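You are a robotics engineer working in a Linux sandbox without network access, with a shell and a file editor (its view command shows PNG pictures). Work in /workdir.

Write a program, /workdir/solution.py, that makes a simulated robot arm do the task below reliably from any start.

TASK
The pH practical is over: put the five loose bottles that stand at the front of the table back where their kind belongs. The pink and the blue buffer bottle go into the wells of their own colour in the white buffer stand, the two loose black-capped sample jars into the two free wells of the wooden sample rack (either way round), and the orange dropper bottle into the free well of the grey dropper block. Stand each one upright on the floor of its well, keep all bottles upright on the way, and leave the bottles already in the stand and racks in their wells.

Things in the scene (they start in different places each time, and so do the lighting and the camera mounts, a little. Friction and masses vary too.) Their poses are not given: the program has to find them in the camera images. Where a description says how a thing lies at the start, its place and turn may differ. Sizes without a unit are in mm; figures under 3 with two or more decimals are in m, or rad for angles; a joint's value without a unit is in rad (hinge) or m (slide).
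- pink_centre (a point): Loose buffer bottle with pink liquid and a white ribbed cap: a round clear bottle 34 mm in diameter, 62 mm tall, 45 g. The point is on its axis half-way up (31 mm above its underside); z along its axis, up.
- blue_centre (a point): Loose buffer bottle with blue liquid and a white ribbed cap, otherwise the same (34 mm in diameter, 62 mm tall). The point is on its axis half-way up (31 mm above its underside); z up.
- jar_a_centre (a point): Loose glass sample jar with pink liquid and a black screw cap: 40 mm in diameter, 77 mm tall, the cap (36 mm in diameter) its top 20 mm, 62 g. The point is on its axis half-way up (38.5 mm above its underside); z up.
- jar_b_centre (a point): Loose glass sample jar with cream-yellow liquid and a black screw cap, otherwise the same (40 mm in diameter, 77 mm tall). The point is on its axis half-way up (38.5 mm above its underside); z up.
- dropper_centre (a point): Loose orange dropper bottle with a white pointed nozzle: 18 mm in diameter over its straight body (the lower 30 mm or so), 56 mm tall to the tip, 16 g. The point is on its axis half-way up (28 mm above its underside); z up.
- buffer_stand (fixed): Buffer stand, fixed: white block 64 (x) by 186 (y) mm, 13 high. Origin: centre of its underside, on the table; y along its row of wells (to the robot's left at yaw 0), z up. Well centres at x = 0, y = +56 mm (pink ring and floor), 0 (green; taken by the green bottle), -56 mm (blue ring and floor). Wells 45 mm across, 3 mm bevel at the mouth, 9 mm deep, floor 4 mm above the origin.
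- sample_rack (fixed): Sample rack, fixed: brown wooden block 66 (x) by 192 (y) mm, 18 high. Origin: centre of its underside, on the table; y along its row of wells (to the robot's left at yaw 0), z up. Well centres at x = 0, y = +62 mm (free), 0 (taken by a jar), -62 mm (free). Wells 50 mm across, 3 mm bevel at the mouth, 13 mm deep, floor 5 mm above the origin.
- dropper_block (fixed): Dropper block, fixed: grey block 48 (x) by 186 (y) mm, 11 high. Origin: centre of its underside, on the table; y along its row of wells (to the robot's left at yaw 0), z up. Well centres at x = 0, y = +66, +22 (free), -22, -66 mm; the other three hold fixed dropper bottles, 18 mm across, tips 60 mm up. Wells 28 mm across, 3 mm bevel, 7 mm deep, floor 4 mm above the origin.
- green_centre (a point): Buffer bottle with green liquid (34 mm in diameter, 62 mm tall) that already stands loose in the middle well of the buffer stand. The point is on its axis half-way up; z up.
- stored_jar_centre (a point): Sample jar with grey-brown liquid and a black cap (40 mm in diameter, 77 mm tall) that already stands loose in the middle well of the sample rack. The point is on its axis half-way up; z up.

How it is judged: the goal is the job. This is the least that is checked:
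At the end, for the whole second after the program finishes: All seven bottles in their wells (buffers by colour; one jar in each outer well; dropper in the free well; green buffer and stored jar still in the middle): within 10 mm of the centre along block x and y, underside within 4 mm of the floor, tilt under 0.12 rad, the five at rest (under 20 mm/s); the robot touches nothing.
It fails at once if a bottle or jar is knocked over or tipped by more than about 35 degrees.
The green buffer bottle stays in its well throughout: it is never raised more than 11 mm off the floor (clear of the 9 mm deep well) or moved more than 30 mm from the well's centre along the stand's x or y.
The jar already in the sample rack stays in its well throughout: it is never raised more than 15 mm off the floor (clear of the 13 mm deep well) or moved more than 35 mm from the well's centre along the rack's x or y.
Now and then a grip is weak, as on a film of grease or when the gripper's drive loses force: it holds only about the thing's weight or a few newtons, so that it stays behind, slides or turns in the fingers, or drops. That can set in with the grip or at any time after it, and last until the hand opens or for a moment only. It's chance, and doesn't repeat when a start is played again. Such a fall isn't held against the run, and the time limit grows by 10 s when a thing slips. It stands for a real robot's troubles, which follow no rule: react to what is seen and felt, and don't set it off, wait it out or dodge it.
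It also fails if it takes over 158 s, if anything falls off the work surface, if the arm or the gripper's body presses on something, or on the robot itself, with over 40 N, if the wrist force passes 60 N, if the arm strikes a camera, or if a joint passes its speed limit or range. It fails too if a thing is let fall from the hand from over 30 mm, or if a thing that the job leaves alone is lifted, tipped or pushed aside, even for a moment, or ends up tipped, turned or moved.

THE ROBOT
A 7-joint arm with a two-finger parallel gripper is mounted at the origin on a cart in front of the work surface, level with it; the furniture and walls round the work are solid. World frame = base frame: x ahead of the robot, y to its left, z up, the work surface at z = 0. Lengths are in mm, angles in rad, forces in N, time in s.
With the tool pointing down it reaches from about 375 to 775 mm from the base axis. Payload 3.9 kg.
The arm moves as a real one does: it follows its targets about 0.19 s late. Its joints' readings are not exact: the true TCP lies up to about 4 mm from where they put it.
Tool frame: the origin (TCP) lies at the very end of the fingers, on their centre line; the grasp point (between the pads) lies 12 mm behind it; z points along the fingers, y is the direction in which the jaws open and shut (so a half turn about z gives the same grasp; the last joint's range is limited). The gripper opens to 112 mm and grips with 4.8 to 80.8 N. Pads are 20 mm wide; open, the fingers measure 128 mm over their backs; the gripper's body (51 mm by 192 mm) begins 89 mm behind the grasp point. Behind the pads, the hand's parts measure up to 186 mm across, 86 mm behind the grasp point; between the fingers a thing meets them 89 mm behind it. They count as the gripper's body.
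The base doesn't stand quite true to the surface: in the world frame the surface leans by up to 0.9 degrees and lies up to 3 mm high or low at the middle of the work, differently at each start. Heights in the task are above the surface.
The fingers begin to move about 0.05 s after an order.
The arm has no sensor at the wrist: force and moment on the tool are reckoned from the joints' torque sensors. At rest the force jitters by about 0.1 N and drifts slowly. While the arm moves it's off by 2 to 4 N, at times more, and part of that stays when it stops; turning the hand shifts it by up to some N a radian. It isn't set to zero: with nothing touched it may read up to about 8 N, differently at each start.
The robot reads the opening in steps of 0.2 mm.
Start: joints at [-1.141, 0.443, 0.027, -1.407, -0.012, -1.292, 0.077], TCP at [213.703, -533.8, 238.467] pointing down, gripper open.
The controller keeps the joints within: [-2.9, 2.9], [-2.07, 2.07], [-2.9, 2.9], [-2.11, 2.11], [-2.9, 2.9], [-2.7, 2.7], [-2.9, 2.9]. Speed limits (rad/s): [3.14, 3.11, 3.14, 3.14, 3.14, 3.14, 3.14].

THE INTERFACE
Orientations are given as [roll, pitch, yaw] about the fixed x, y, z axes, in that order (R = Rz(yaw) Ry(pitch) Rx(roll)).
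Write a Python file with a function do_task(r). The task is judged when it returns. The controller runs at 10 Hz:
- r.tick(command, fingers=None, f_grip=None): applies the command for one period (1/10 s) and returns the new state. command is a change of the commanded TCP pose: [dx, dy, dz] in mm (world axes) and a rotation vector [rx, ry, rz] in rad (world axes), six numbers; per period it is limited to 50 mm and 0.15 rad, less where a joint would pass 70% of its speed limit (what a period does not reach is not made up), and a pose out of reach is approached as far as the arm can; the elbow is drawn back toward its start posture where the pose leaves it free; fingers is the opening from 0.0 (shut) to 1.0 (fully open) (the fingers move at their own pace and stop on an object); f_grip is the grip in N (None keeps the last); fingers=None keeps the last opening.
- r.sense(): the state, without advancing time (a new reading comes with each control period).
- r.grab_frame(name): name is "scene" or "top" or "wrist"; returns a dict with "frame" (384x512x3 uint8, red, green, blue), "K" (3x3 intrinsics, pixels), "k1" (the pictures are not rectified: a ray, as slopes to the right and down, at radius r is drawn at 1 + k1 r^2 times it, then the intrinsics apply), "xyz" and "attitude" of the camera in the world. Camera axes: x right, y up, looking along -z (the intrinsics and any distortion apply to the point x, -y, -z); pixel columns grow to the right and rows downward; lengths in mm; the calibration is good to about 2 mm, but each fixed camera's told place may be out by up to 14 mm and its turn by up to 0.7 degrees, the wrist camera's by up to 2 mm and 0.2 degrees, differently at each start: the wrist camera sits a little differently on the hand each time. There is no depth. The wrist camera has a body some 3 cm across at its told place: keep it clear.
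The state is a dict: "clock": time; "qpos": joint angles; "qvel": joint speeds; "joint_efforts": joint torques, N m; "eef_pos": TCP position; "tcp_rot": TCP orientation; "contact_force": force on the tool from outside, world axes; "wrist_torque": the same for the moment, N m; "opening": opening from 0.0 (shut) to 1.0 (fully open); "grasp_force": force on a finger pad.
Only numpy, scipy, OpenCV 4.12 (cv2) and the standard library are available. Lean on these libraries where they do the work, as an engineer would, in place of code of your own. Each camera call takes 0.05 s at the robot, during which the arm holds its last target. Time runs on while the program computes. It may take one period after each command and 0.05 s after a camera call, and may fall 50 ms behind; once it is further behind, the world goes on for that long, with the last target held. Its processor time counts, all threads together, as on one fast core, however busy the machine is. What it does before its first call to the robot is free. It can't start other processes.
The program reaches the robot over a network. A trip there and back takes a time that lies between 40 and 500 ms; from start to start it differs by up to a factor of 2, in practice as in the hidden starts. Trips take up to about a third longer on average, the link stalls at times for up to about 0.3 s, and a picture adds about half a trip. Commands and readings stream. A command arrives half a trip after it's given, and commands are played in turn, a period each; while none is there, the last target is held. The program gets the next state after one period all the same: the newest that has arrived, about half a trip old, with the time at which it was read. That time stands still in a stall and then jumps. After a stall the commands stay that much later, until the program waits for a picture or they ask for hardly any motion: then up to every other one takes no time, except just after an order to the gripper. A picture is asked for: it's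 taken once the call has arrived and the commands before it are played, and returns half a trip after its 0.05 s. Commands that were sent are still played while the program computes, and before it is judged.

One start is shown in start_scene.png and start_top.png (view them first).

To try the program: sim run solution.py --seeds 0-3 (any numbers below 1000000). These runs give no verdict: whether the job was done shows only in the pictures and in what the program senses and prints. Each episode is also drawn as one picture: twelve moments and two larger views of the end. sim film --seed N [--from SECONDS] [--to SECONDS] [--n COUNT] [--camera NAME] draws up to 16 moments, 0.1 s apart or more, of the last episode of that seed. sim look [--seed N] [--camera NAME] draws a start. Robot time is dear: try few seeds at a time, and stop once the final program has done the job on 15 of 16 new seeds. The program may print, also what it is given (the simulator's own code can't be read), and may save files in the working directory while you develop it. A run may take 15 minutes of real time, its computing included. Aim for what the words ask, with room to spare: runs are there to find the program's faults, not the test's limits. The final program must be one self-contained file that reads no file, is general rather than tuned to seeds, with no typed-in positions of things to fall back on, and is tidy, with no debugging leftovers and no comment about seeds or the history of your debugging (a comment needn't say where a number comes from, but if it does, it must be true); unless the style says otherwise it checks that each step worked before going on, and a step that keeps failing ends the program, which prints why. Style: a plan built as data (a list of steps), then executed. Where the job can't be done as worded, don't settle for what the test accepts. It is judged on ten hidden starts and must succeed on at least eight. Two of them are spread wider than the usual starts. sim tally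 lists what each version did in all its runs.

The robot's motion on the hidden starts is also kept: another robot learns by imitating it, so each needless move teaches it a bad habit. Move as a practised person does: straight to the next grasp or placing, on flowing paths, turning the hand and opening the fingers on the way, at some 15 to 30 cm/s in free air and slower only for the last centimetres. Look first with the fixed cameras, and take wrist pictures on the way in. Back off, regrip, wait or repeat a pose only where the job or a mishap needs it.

View /workdir/start_scene.png

View /workdir/start_top.png

```bash
cd /workdir; ls -la; sim --help; sim run --help; sim look --help; sim film --help; nproc; python3 -V
```

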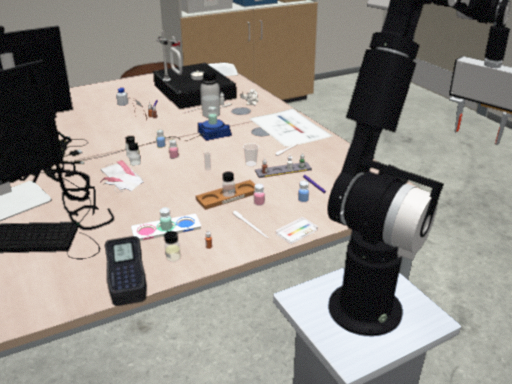

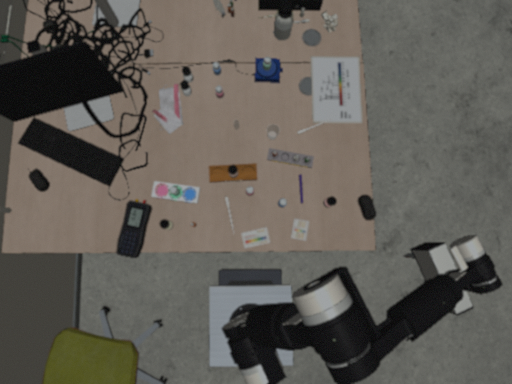

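```text
total 612
drwxr-xr-x  3 agent agent   4096 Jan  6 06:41 .
drwxr-xr-x 23 root  root    4096 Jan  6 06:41 ..
drwxr-xr-x  2 agent agent   4096 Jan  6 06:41 pics
-rw-r--r--  1 agent agent 335772 Jan  1  1970 start_scene.png
-rw-r--r--  1 agent agent 276942 Jan  1  1970 start_top.png
usage: sim [-h] {run,look,film,tally} ...

positional arguments:
  {run,look,film,tally}

options:
  -h, --help            show this help message and exit
usage: sim run [-h] [--seeds SEEDS] [--film] program

positional arguments:
  program

options:
  -h, --help     show this help message and exit
  --seeds SEEDS
  --film
usage: sim look [-h] [--seed SEED] [--camera CAMERA]

options:
  -h, --help       show this help message and exit
  --seed SEED
  --camera CAMERA
usage: sim film [-h] [--seed SEED] [--from START] [--to STOP] [--n N]
                [--camera CAMERA]

options:
  -h, --help       show this help message and exit
  --seed SEED
  --from START
  --to STOP
  --n N
  --camera CAMERA
4
Python 3.13.15
```

```bash
cd /workdir; ls pics; sim tally; for s in 0 1 2 3; do sim look --seed $s --camera top;  done; sim look --seed 0 --camera wrist; sim look --seed 0; ls -la pics; python3 -c "import cv2,scipy,numpy;print(cv2.__version__,scipy.__version__,numpy.__version__)"; python3 -c "import matplotlib"
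```

```text
no runs yet
picture: /workdir/pics/look_1.png
picture: /workdir/pics/look_2.png
picture: /workdir/pics/look_3.png
picture: /workdir/pics/look_4.png
picture: /workdir/pics/look_5.png
picture: /workdir/pics/look_6.png
total 1640
drwxr-xr-x 2 agent agent   4096 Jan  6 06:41 .
drwxr-xr-x 3 agent agent   4096 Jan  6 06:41 ..
-rw-r--r-- 1 agent agent 276912 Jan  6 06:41 look_1.png
-rw-r--r-- 1 agent agent 277555 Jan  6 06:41 look_2.png
-rw-r--r-- 1 agent agent 279314 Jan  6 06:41 look_3.png
-rw-r--r-- 1 agent agent 278876 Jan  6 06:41 look_4.png
-rw-r--r-- 1 agent agent 225199 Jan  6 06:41 look_5.png
-rw-r--r-- 1 agent agent 319962 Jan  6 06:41 look_6.png
4.12.0 1.16.1 2.3.5
Traceback (most recent call last):
  File "<string>", line 1, in <module>
    import matplotlib
ModuleNotFoundError: No module named 'matplotlib'
```

```bash
cd /workdir; python3 -c "
import cv2,numpy as np
ims=[cv2.resize(cv2.imread(f'pics/look_{i}.png')[90:270,110:380],None,fx=3,fy=3,interpolation=cv2.INTER_CUBIC) for i in (1,2,3,4)]
cv2.imwrite('/tmp/a.png',np.vstack([np.hstack(ims[:2]),np.hstack(ims[2:])]))
cv2.imwrite('/tmp/b.png',cv2.resize(cv2.imread('start_scene.png')[100:300,80:380],None,fx=4,fy=4,interpolation=cv2.INTER_CUBIC))
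"
```

View /tmp/a.png

View /tmp/b.png

View /workdir/pics/look_5.png

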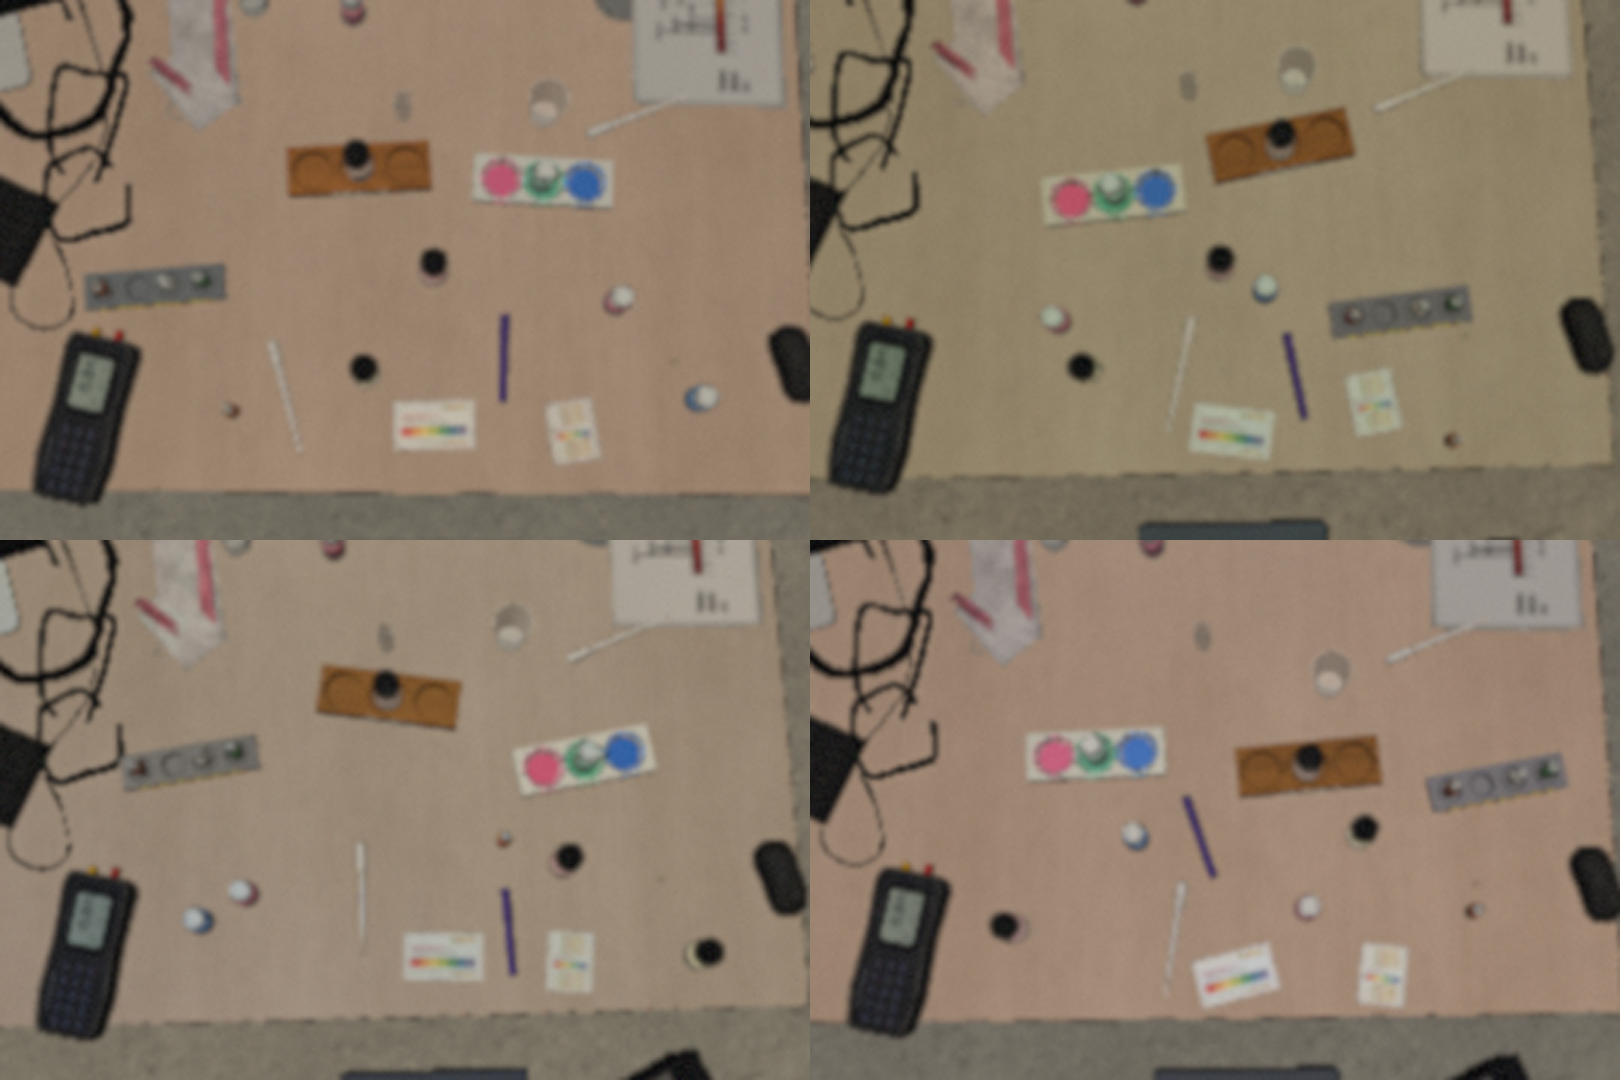

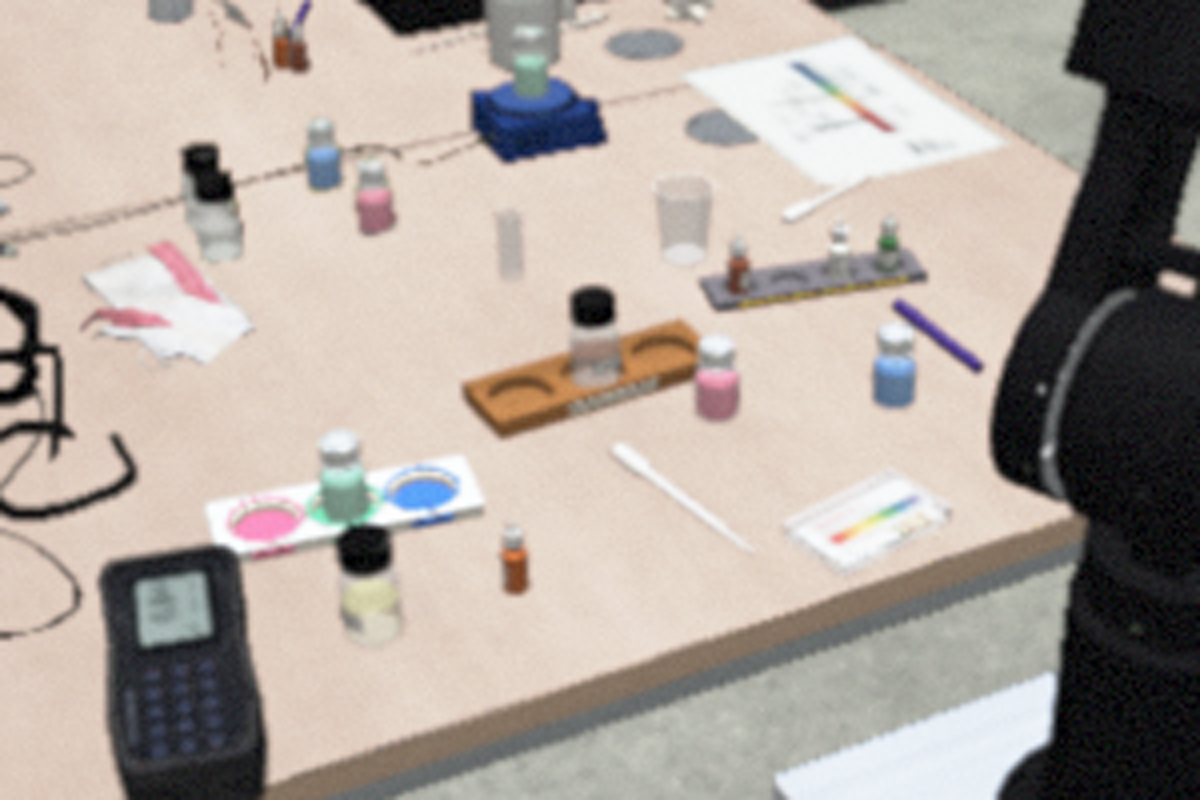

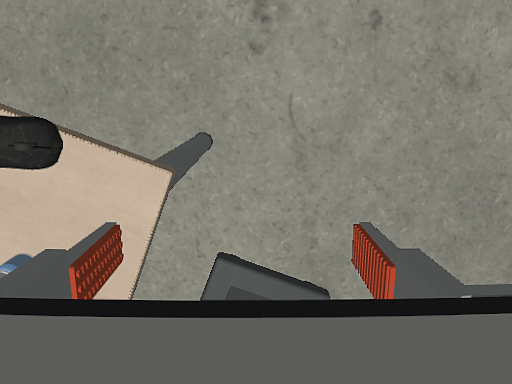

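```bash
mkdir -p /workdir/dev/data; cd /workdir; cat > dev/p0.py <<'E'
import pickle,time,os,numpy as np
def do_task(r):
    s=r.sense(); print(s)
    d={}
    for n in ("top","scene","wrist"):
        f=r.grab_frame(n); d[n]=f
        print(n,{k:v for k,v in f.items() if k!='frame'}, r.sense()['clock'])
    d['s']=s
    pickle.dump(d,open('/workdir/dev/data/p0_%d.pkl'%time.time_ns(),'wb'))
E
sim run dev/p0.py --seeds 0; ls dev/data pics
```

```text
seed 0: ran (1.77 s)
  peaks (forces smoothed over 0.04 s; joint_speed as a share of its limit): {'wrist_N': 0.02, 'joint_speed': 0.0}
  printed:
    {'clock': 0.0, 'qpos': array([-1.1411141 ,  0.4435111 ,  0.02752158, -1.40802033, -0.01209912,
           -1.29165191,  0.07703576]), 'qvel': array([-0.00331956, -0.00136629, -0.00269818, -0.00025717,  0.00150961,
            0.00507827,  0.00052806]), 'joint_efforts': array([ -1.52937659, -34.01576287,  -2.76575163,  14.19914127,
            -1.41597558,   0.21868631,   0.082711  ]), 'eef_pos': array([ 213.62913817, -533.43491328,  237.83881744]), 'tcp_rot': array([-3.14152010e+00,  1.43364240e-03, -1.18993922e+00]), 'contact_force': array([ 1.84273916,  1.50369579, -2.38868166]), 'wrist_torque': array([ 0.24339002, -0.2018807 ,  0.05995256]), 'grasp_force': 0.0, 'opening': 1.0000089206066012}
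    top {'K': array([[346.00492828,   0.        , 251.74593476],
           [  0.        , 346.00492828, 192.33854586],
           [  0.        ,   0.        ,   1.        ]]), 'k1': -0.052168873484414804, 'xyz': array([ 329.63608611,    7.07237342, 1364.28608206]), 'attitude': array([ 0.145861  ,  0.00685193, -1.57385818])} 0.1167
    scene {'K': array([[522.61175271,   0.        , 255.68171742],
           [  0.        , 522.61175271, 183.62026013],
           [  0.        ,   0.        ,   1.        ]]), 'k1': -0.12089515836689824, 'xyz': array([-648.81419002,  589.69779593,  849.27243435]), 'attitude': array([ 1.01406199,  0.03451454, -2.08891059])} 0.2583
    wrist {'K': array([[411.98285145,   0.        , 254.31767462],
           [  0.        , 411.98285145, 190.69993328],
           [  0.        ,   0.        ,   1.        ]]), 'k1': -0.07198410789612349, 'xyz': array([ 232.52536007, -599.60879006,  428.4285698 ]), 'attitude': array([-2.19778787e-01, -6.71311668e-05, -2.76126571e+00])} 0.45
1 run
dev/data:
p0_1799217740174697741.pkl

pics:
look_1.png
look_2.png
look_3.png
look_4.png
look_5.png
look_6.png
```

```bash
cd /workdir; cat > dev/geo.py <<'E'
import numpy as np,cv2
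from scipy.spatial.transform import Rotation as Rot
class Cam:
    def __init__(s,f):
        s.img=f['frame'];s.K=np.array(f['K']);s.k1=f['k1'];s.p=np.array(f['xyz'])
        s.R=Rot.from_euler('xyz',f['attitude']).as_matrix()*[1,-1,-1]
    def proj(s,P):
        c=(np.asarray(P,float)-s.p)@s.R; n=c[...,:2]/c[...,2:]
        n=n*(1+s.k1*(n*n).sum(-1,keepdims=True))
        return n*s.K[0,0]+s.K[:2,2]
    def back(s,uv,z):
        d=(np.asarray(uv,float)-s.K[:2,2])/s.K[0,0];n=d
        for _ in range(8): n=d/(1+s.k1*(n*n).sum(-1,keepdims=True))
        ray=np.concatenate([n,np.ones_like(n[...,:1])],-1)@s.R.T
        return s.p+ray*((z-s.p[2])/ray[...,2:])
E
python3 -c "
import sys,glob,pickle;sys.path.insert(0,'dev')
from geo import *
d=pickle.load(open(glob.glob('dev/data/p0*')[0],'rb'));c=Cam(d['top'])
for n,uv,z in [('j1',(254.3,177.3),77),('j2',(231,212.5),77),('pink',(317.5,188.7),62),('blue',(345,222),62),('drop',(187,226.5),20),('rack',(229.5,146),18),('stand',(291,150),13),('block',(162,186),11),('beaker',(291,127),0),('tube',(244,127),0),('meter',(155,205),30),('mouse',(367,208),20),('back',(227,94),20),('edge',(250,254),0)]: print(n,c.back(uv,z).round())
"
for s in $(seq 4 39); do sim look --seed $s --camera top >/dev/null; done; for s in $(seq 0 39); do sim look --seed $s --camera scene >/dev/null; done; ls pics | wc -l; sim tally
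```

```text
j1 [576.   5.  77.]
j2 [443.  93.  77.]
pink [ 534. -235.   62.]
blue [ 407. -335.   62.]
drop [394. 268.  20.]
rack [716. 105.  18.]
stand [ 700. -143.   13.]
block [555. 373.  11.]
beaker [ 801. -146.    0.]
tube [801.  47.   0.]
meter [477. 393.  30.]
mouse [ 463. -435.   20.]
back [937. 116.  20.]
edge [288.  23.   0.]
82
version 1, dev/p0.py: 1 runs, on seeds 0; peak wrist force 0 N, highest fall 0 mm, largest shift of a thing to be left alone 0 mm
The program as it stands hasn't run.
```

```bash
cd /workdir; mkdir -p dev/look; for s in 0 1 2 3; do cp pics/look_$((s+1)).png dev/look/top_$s.png; done; for s in $(seq 4 39); do cp pics/look_$((s+3)).png dev/look/top_$s.png; done; for s in $(seq 0 39); do cp pics/look_$((s+43)).png dev/look/scene_$s.png; done
python3 -c "
import cv2,numpy as np
ims=[cv2.resize(cv2.imread(f'dev/look/top_{i}.png')[105:265,115:385],None,fx=1.8,fy=1.8,interpolation=cv2.INTER_CUBIC) for i in range(4,24)]
cv2.imwrite('/tmp/a.png',np.vstack([np.hstack(ims[i:i+4]) for i in range(0,20,4)]))
ims=[cv2.resize(cv2.imread(f'dev/look/scene_{i}.png')[125:295,100:380],None,fx=1.7,fy=1.7,interpolation=cv2.INTER_CUBIC) for i in range(4,24)]
cv2.imwrite('/tmp/b.png',np.vstack([np.hstack(ims[i:i+4]) for i in range(0,20,4)]))
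"
```

View /tmp/a.png

View /tmp/b.png

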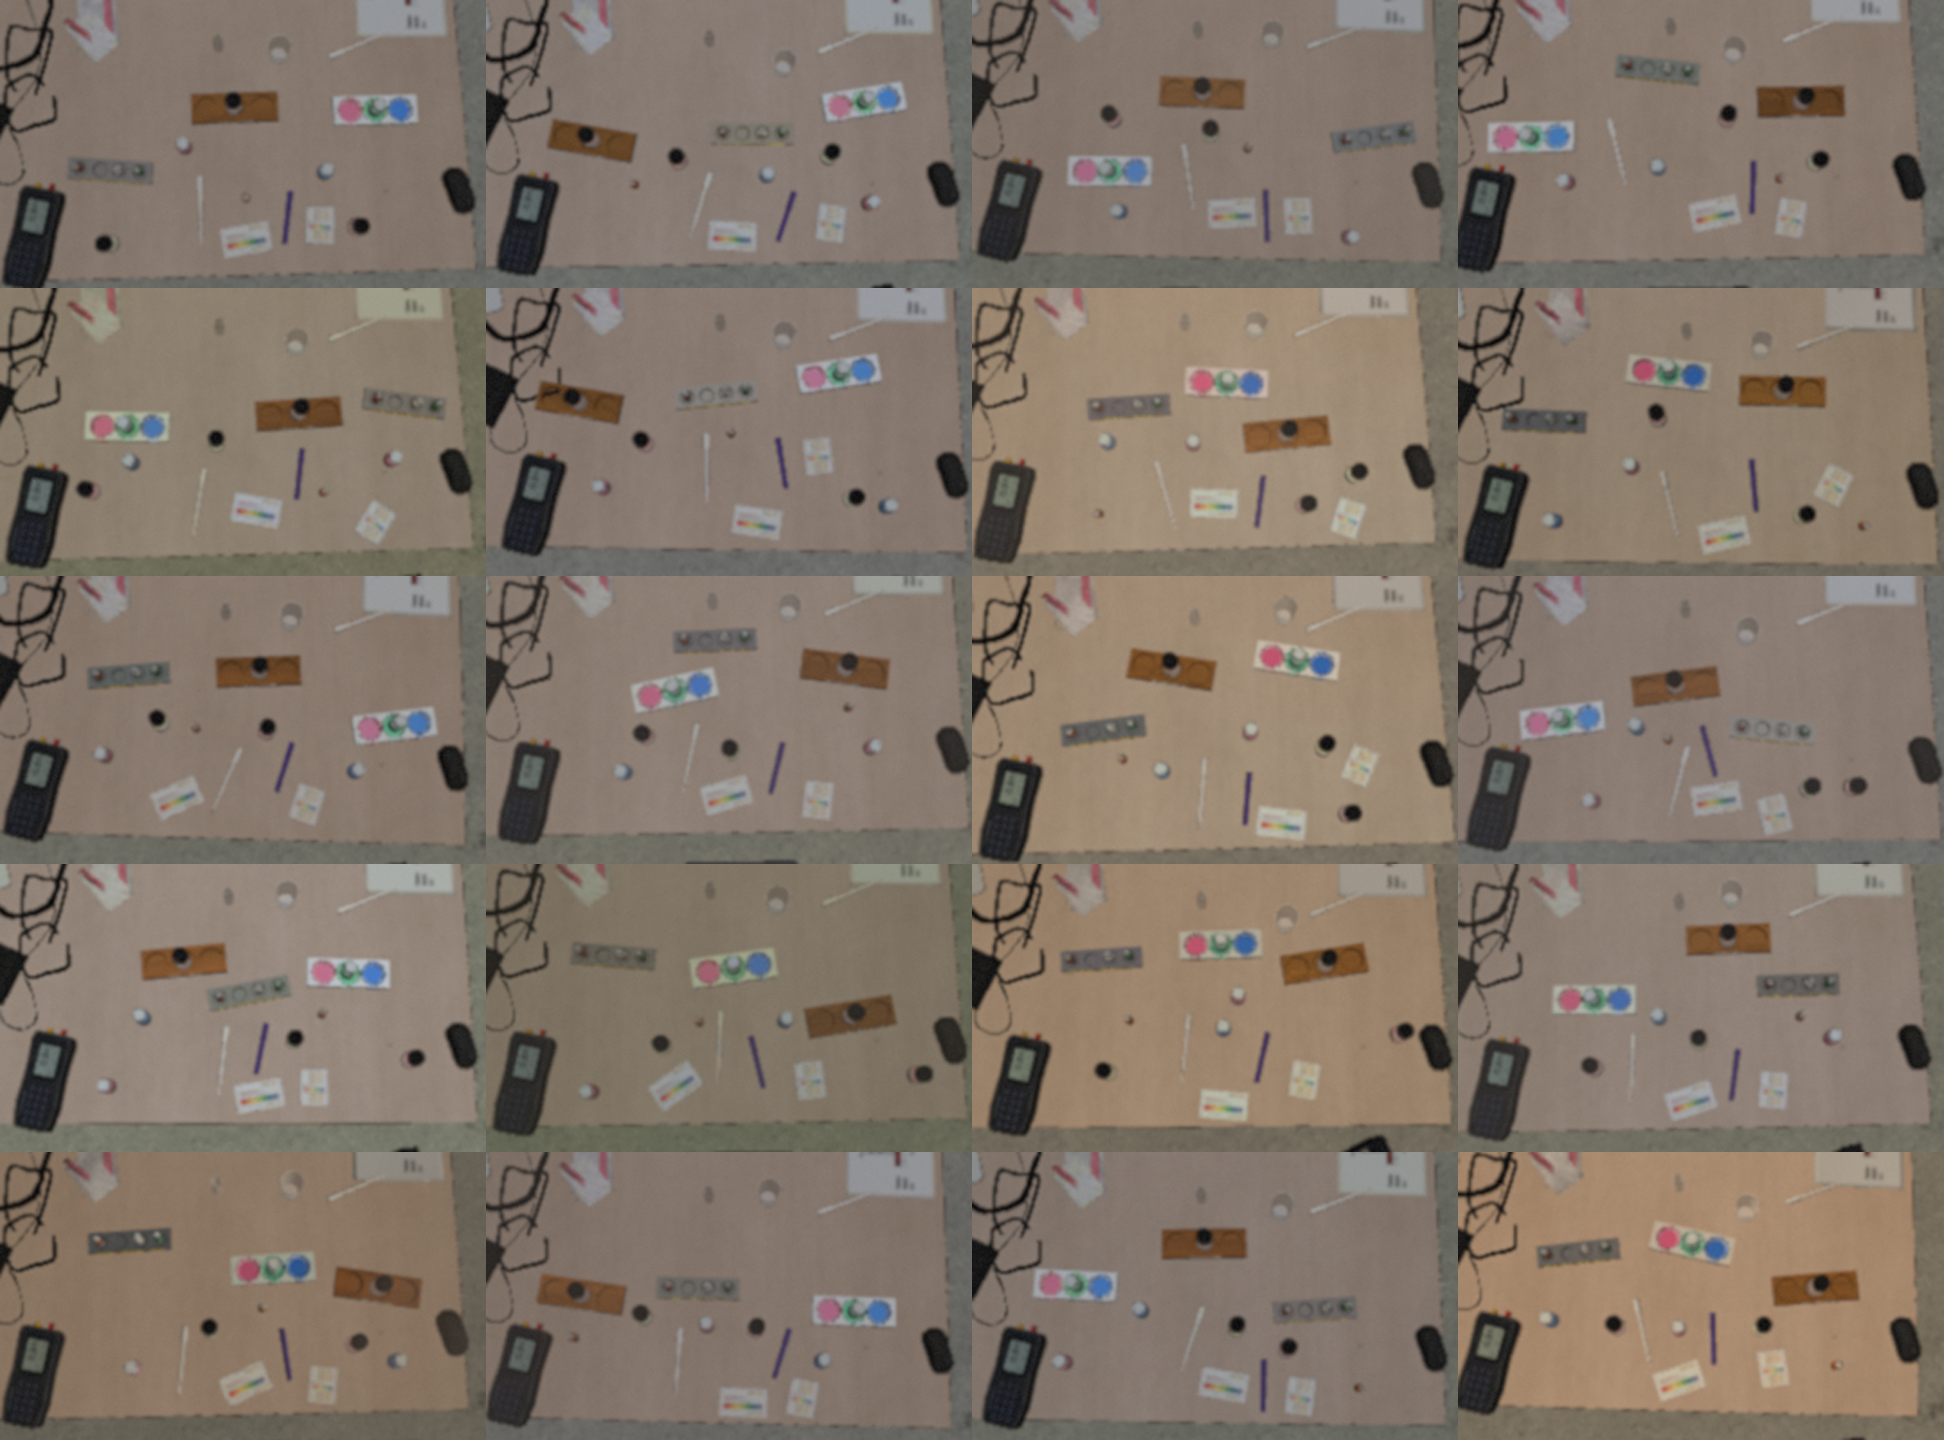

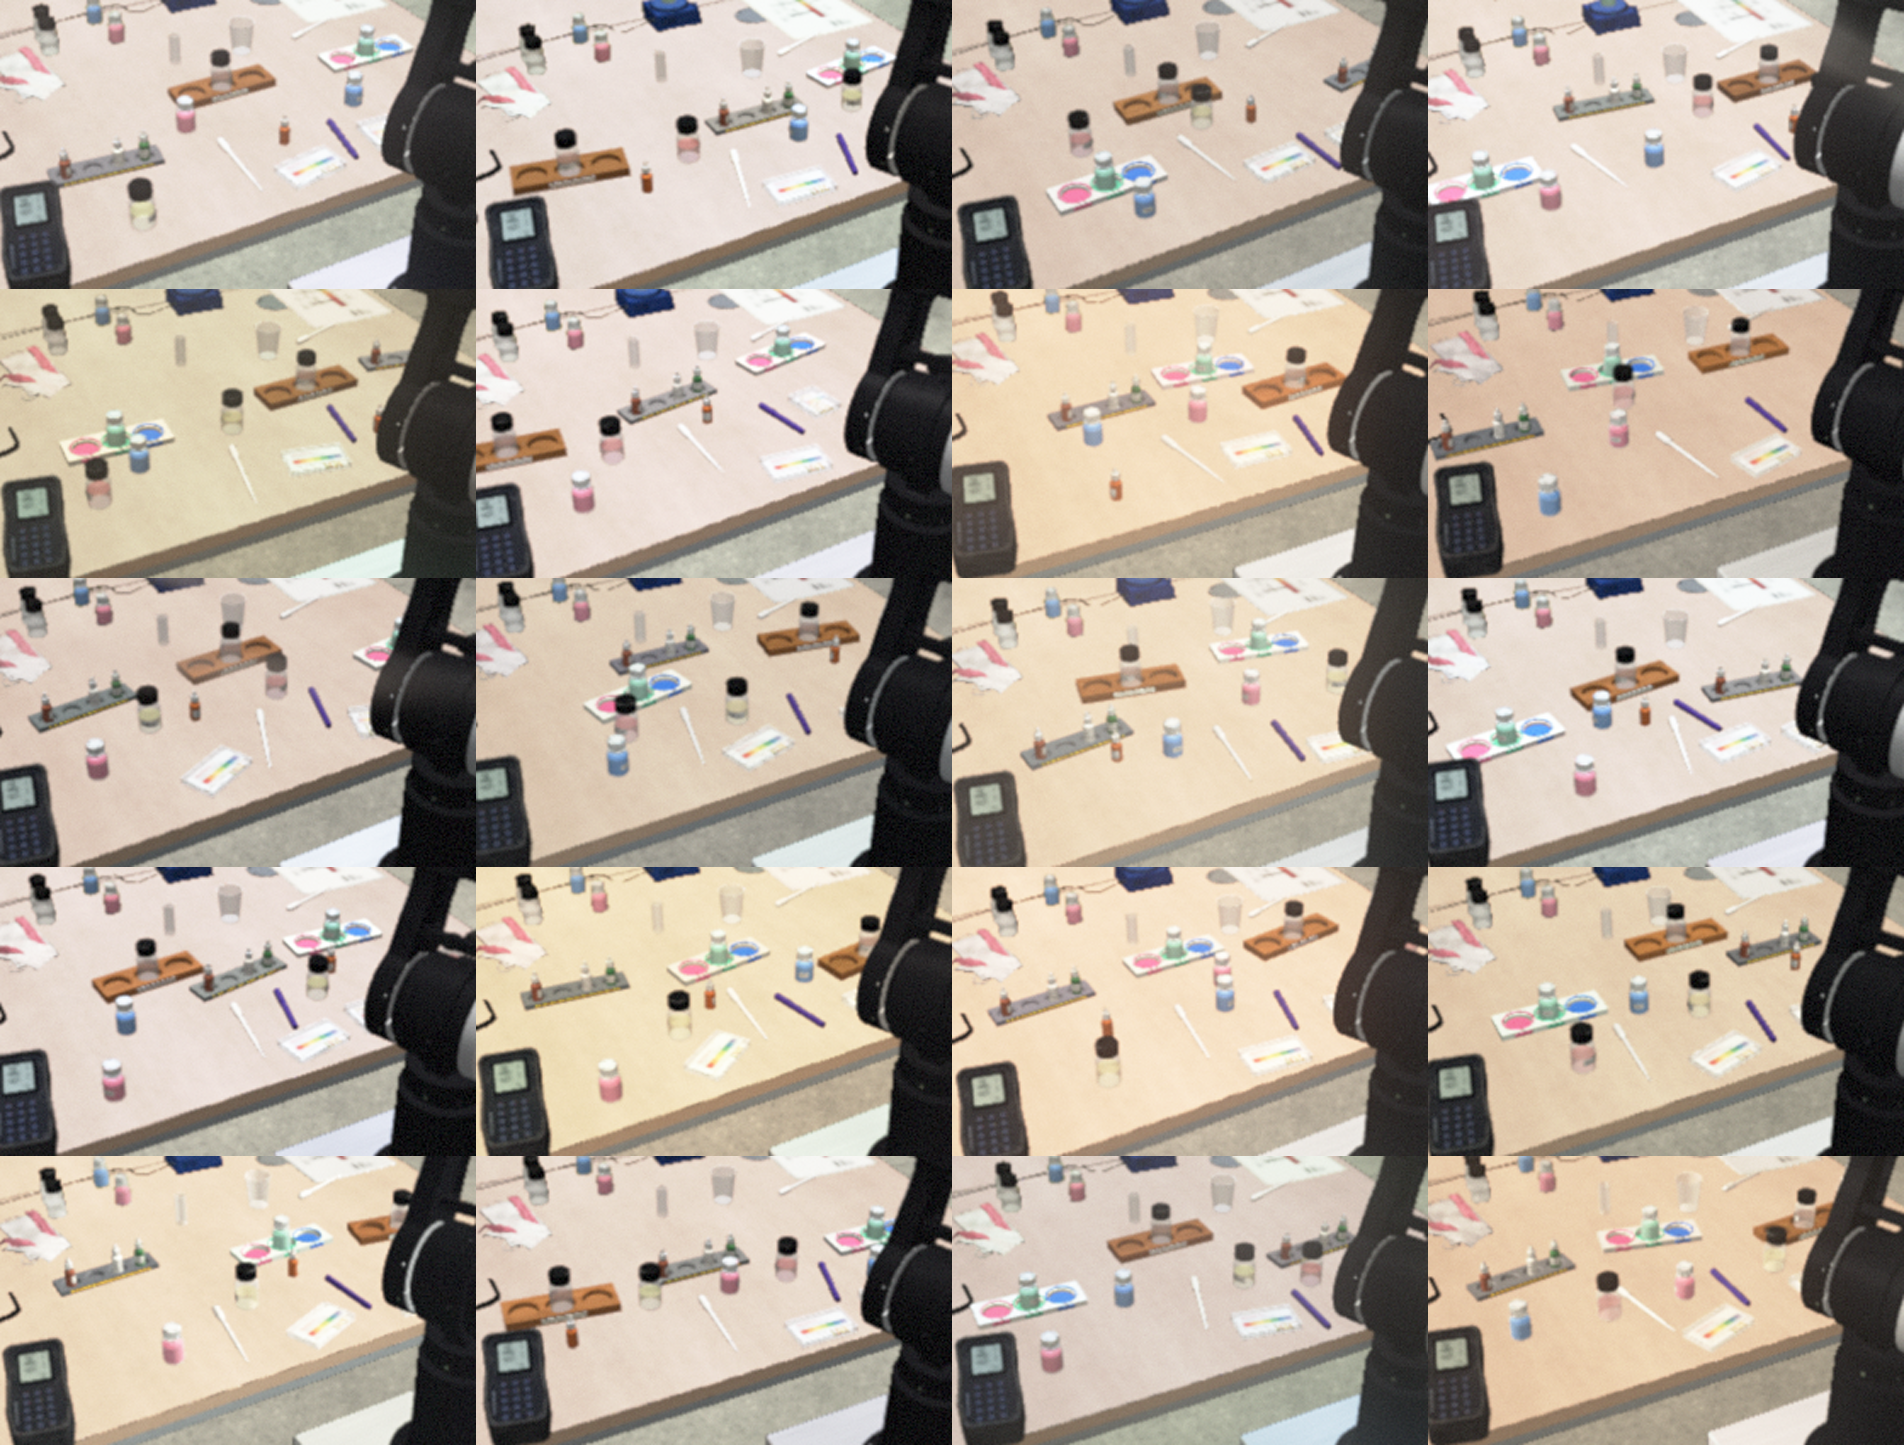

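```bash
cd /workdir; cat > dev/p1.py <<'E'
import pickle,time,os,numpy as np
from scipy.spatial.transform import Rotation as Rot
def do_task(r):
    s=r.sense(); log=[];pics=[]
    cur=np.array([213.703,-533.8,238.467,s['tcp_rot'][2]])
    def tick(d,**k):
        nonlocal cur
        cur=cur+d
        s=r.tick([*d[:3],0,0,d[3]],**k); log.append((cur.copy(),s,k))
    def go(t,v=250,**k):
        t=np.array(t,float);a=cur.copy()
        n=int(max(np.linalg.norm((t-a)[:3])/v*1.5,abs(t[3]-a[3])/0.9,0.3)*10+1)
        for i in range(1,n+1):
            u=i/n;tick(a+(t-a)*(3*u*u-2*u**3)-cur,**k)
    def wait(n,**k):
        for _ in range(n):tick(np.zeros(4),**k)
    def pic(tag,n='wrist'):
        f=r.grab_frame(n);pics.append((tag,f,cur.copy(),r.sense(),len(log)))
    pic('top','top')
    go([407,-335,150,-0.6]);pic('blue_mv');pic('blue_mv2');wait(4);pic('blue')
    go([534,-235,130,0]);wait(4);pic('pink')
    go([700,-143,130,0]);wait(4);pic('stand')
    go([700,-143,130,1.4]);wait(4);pic('stand90')
    go([716,105,130,0]);wait(4);pic('rack')
    go([576,5,130,0]);wait(4);pic('j1')
    go([443,93,130,0]);wait(4);pic('j2')
    go([555,373,130,0]);wait(4);pic('block')
    go([394,268,130,0],fingers=0.5);wait(4);pic('drop')
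    wait(12,fingers=0.0);pic('shut');wait(10,fingers=0.6)
    go([394,240,90,0]);wait(4);pic('drop2')
    go([450,0,300,0]);wait(4);pic('high');pic('scene','scene')
    pickle.dump((log,pics),open('/workdir/dev/data/p1.pkl','wb'))
E
sim run dev/p1.py --seeds 0; python3 -c "
import pickle,cv2,numpy as np
log,pics=pickle.load(open('dev/data/p1.pkl','rb'))
ims=[cv2.putText(p[1]['frame'][...,::-1].copy(),p[0],(5,375),0,.7,(0,255,255),2) for p in pics]
print(len(ims))
ims+=[ims[0]*0]*(16-len(ims))
cv2.imwrite('/tmp/a.png',np.vstack([np.hstack(ims[i:i+4]) for i in range(0,16,4)]))
np.set_printoptions(precision=2,suppress=True,linewidth=200)
for p in pics: print(p[0],p[2],p[3]['clock'],p[3]['eef_pos'],p[3]['tcp_rot'],p[1]['xyz'],p[1]['attitude'],p[3]['contact_force'],p[3]['qpos'])
"
```

View /tmp/a.png

```text
seed 0: ran (25.23 s)
  peaks (forces smoothed over 0.04 s; joint_speed as a share of its limit): {'wrist_N': 1.37, 'joint_speed': 0.47}
seed 0 drawn, picture: /workdir/pics/film_2_0.png
1 run
16
top [ 213.7  -533.8   238.47   -1.19] 0.1167 [ 213.62 -533.46  237.83] [-3.14  0.   -1.19] [ 329.64    7.07 1364.29] [ 0.15  0.01 -1.57] [ 1.92  1.48 -2.41] [-1.14  0.44  0.03 -1.41 -0.01 -1.29  0.08]
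blue_mv [ 407.  -335.   150.    -0.6] 2.0583 [ 403.77 -338.56  152.5 ] [-3.14 -0.   -0.61] [ 451.06 -387.69  345.67] [-0.22 -0.   -2.19] [-2.13  2.27 -4.76] [-0.73  0.4   0.14 -1.71 -0.06 -1.03  0.04]
blue_mv2 [ 407.  -335.   150.    -0.6] 2.2083 [ 407.42 -334.76  150.48] [-3.14 -0.   -0.6 ] [ 457.96 -380.75  341.97] [-0.22  0.   -2.18] [-3.21  2.95 -4.68] [-0.72  0.4   0.14 -1.71 -0.06 -1.03  0.04]
blue [ 407.  -335.   150.    -0.6] 2.75 [ 405.18 -334.39  148.9 ] [ 3.14  0.   -0.6 ] [ 458.5  -379.01  339.77] [-0.22 -0.   -2.17] [-2.47  1.52 -4.28] [-0.7   0.41  0.12 -1.71 -0.06 -1.03  0.03]
pink [ 534. -235.  130.    0.] 4.3167 [ 534.24 -235.5   130.28] [ 3.14 -0.    0.  ] [ 602.73 -241.48  321.09] [-0.22 -0.   -1.57] [-4.81  0.36 -3.79] [-0.49  0.52  0.21 -1.58 -0.12 -1.05 -0.25]
stand [ 700. -143.  130.    0.] 6.0583 [ 700.55 -142.04  130.43] [ 3.14 -0.    0.  ] [ 768.43 -148.66  320.98] [-0.22  0.   -1.57] [-4.93 -0.39 -3.69] [-0.25  0.79  0.22 -1.09 -0.16 -1.28 -0.05]
stand90 [ 700.  -143.   130.     1.4] 8.2083 [ 697.64 -143.68  127.9 ] [-3.14  0.    1.4 ] [718.18 -78.42 318.24] [-0.22  0.01 -0.17] [-3.57 -8.42 -2.51] [-0.33  0.78  0.36 -1.13 -0.26 -1.28 -1.39]
rack [716. 105. 130.   0.] 10.35 [716.44 105.52 131.81] [-3.14 -0.   -0.  ] [783.91  97.16 323.7 ] [-0.21  0.   -1.57] [-5.1  -1.9  -2.54] [ 0.18  0.84  0.04 -1.   -0.03 -1.3   0.22]
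j1 [576.   5. 130.   0.] 12.0083 [576.08   5.12 129.5 ] [3.14 0.   0.  ] [644.81  -1.2  319.85] [-0.22 -0.   -1.57] [-3.56 -1.13 -4.15] [ 0.09  0.55 -0.03 -1.55  0.02 -1.05  0.06]
j2 [443.  93. 130.   0.] 13.55 [443.22  92.58 129.75] [ 3.14  0.   -0.  ] [511.65  85.4  320.48] [-0.22 -0.   -1.57] [-7.36 -1.11 -3.11] [ 0.34  0.33 -0.06 -1.9   0.03 -0.91  0.27]
block [555. 373. 130.   0.] 16.0 [555.04 372.74 130.28] [-3.14 -0.   -0.  ] [623.11 365.56 320.96] [-0.22  0.   -1.57] [-4.36  0.24 -3.81] [ 0.6   0.71  0.08 -1.25 -0.06 -1.19  0.69]
drop [394. 268. 130.   0.] 17.8 [394.17 268.21 129.6 ] [3.14 0.   0.  ] [462.66 261.69 320.14] [-0.22 -0.   -1.57] [-7.15 -1.68 -5.4 ] [ 0.7   0.37 -0.03 -1.84  0.01 -0.93  0.67]
shut [394. 268. 130.   0.] 19.15 [393.22 267.38 130.27] [-3.14  0.   -0.  ] [461.47 260.37 320.92] [-0.22 -0.   -1.57] [-6.06 -2.52 -5.28] [ 0.71  0.37 -0.05 -1.84  0.02 -0.93  0.66]
drop2 [394. 240.  90.   0.] 21.1083 [394.12 240.56  90.4 ] [-3.14 -0.    0.  ] [462.21 233.83 281.32] [-0.22  0.   -1.57] [-6.28 -0.68 -2.66] [ 0.69  0.41 -0.07 -1.92  0.04 -0.82  0.6 ]
high [450.   0. 300.   0.] 23.7583 [449.98  -0.3  300.04] [-3.14 -0.   -0.  ] [517.95  -7.73 490.54] [-0.22 -0.   -1.57] [-5.74 -1.61 -3.04] [ 0.23  0.19 -0.17 -1.61  0.03 -1.35  0.05]
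scene [450.   0. 300.   0.] 23.9 [450.23  -0.06 300.28] [-3.14 -0.    0.  ] [-648.81  589.7   849.27] [ 1.01  0.03 -2.09] [-5.73 -1.59 -3.53] [ 0.23  0.18 -0.17 -1.61  0.03 -1.35  0.05]
```

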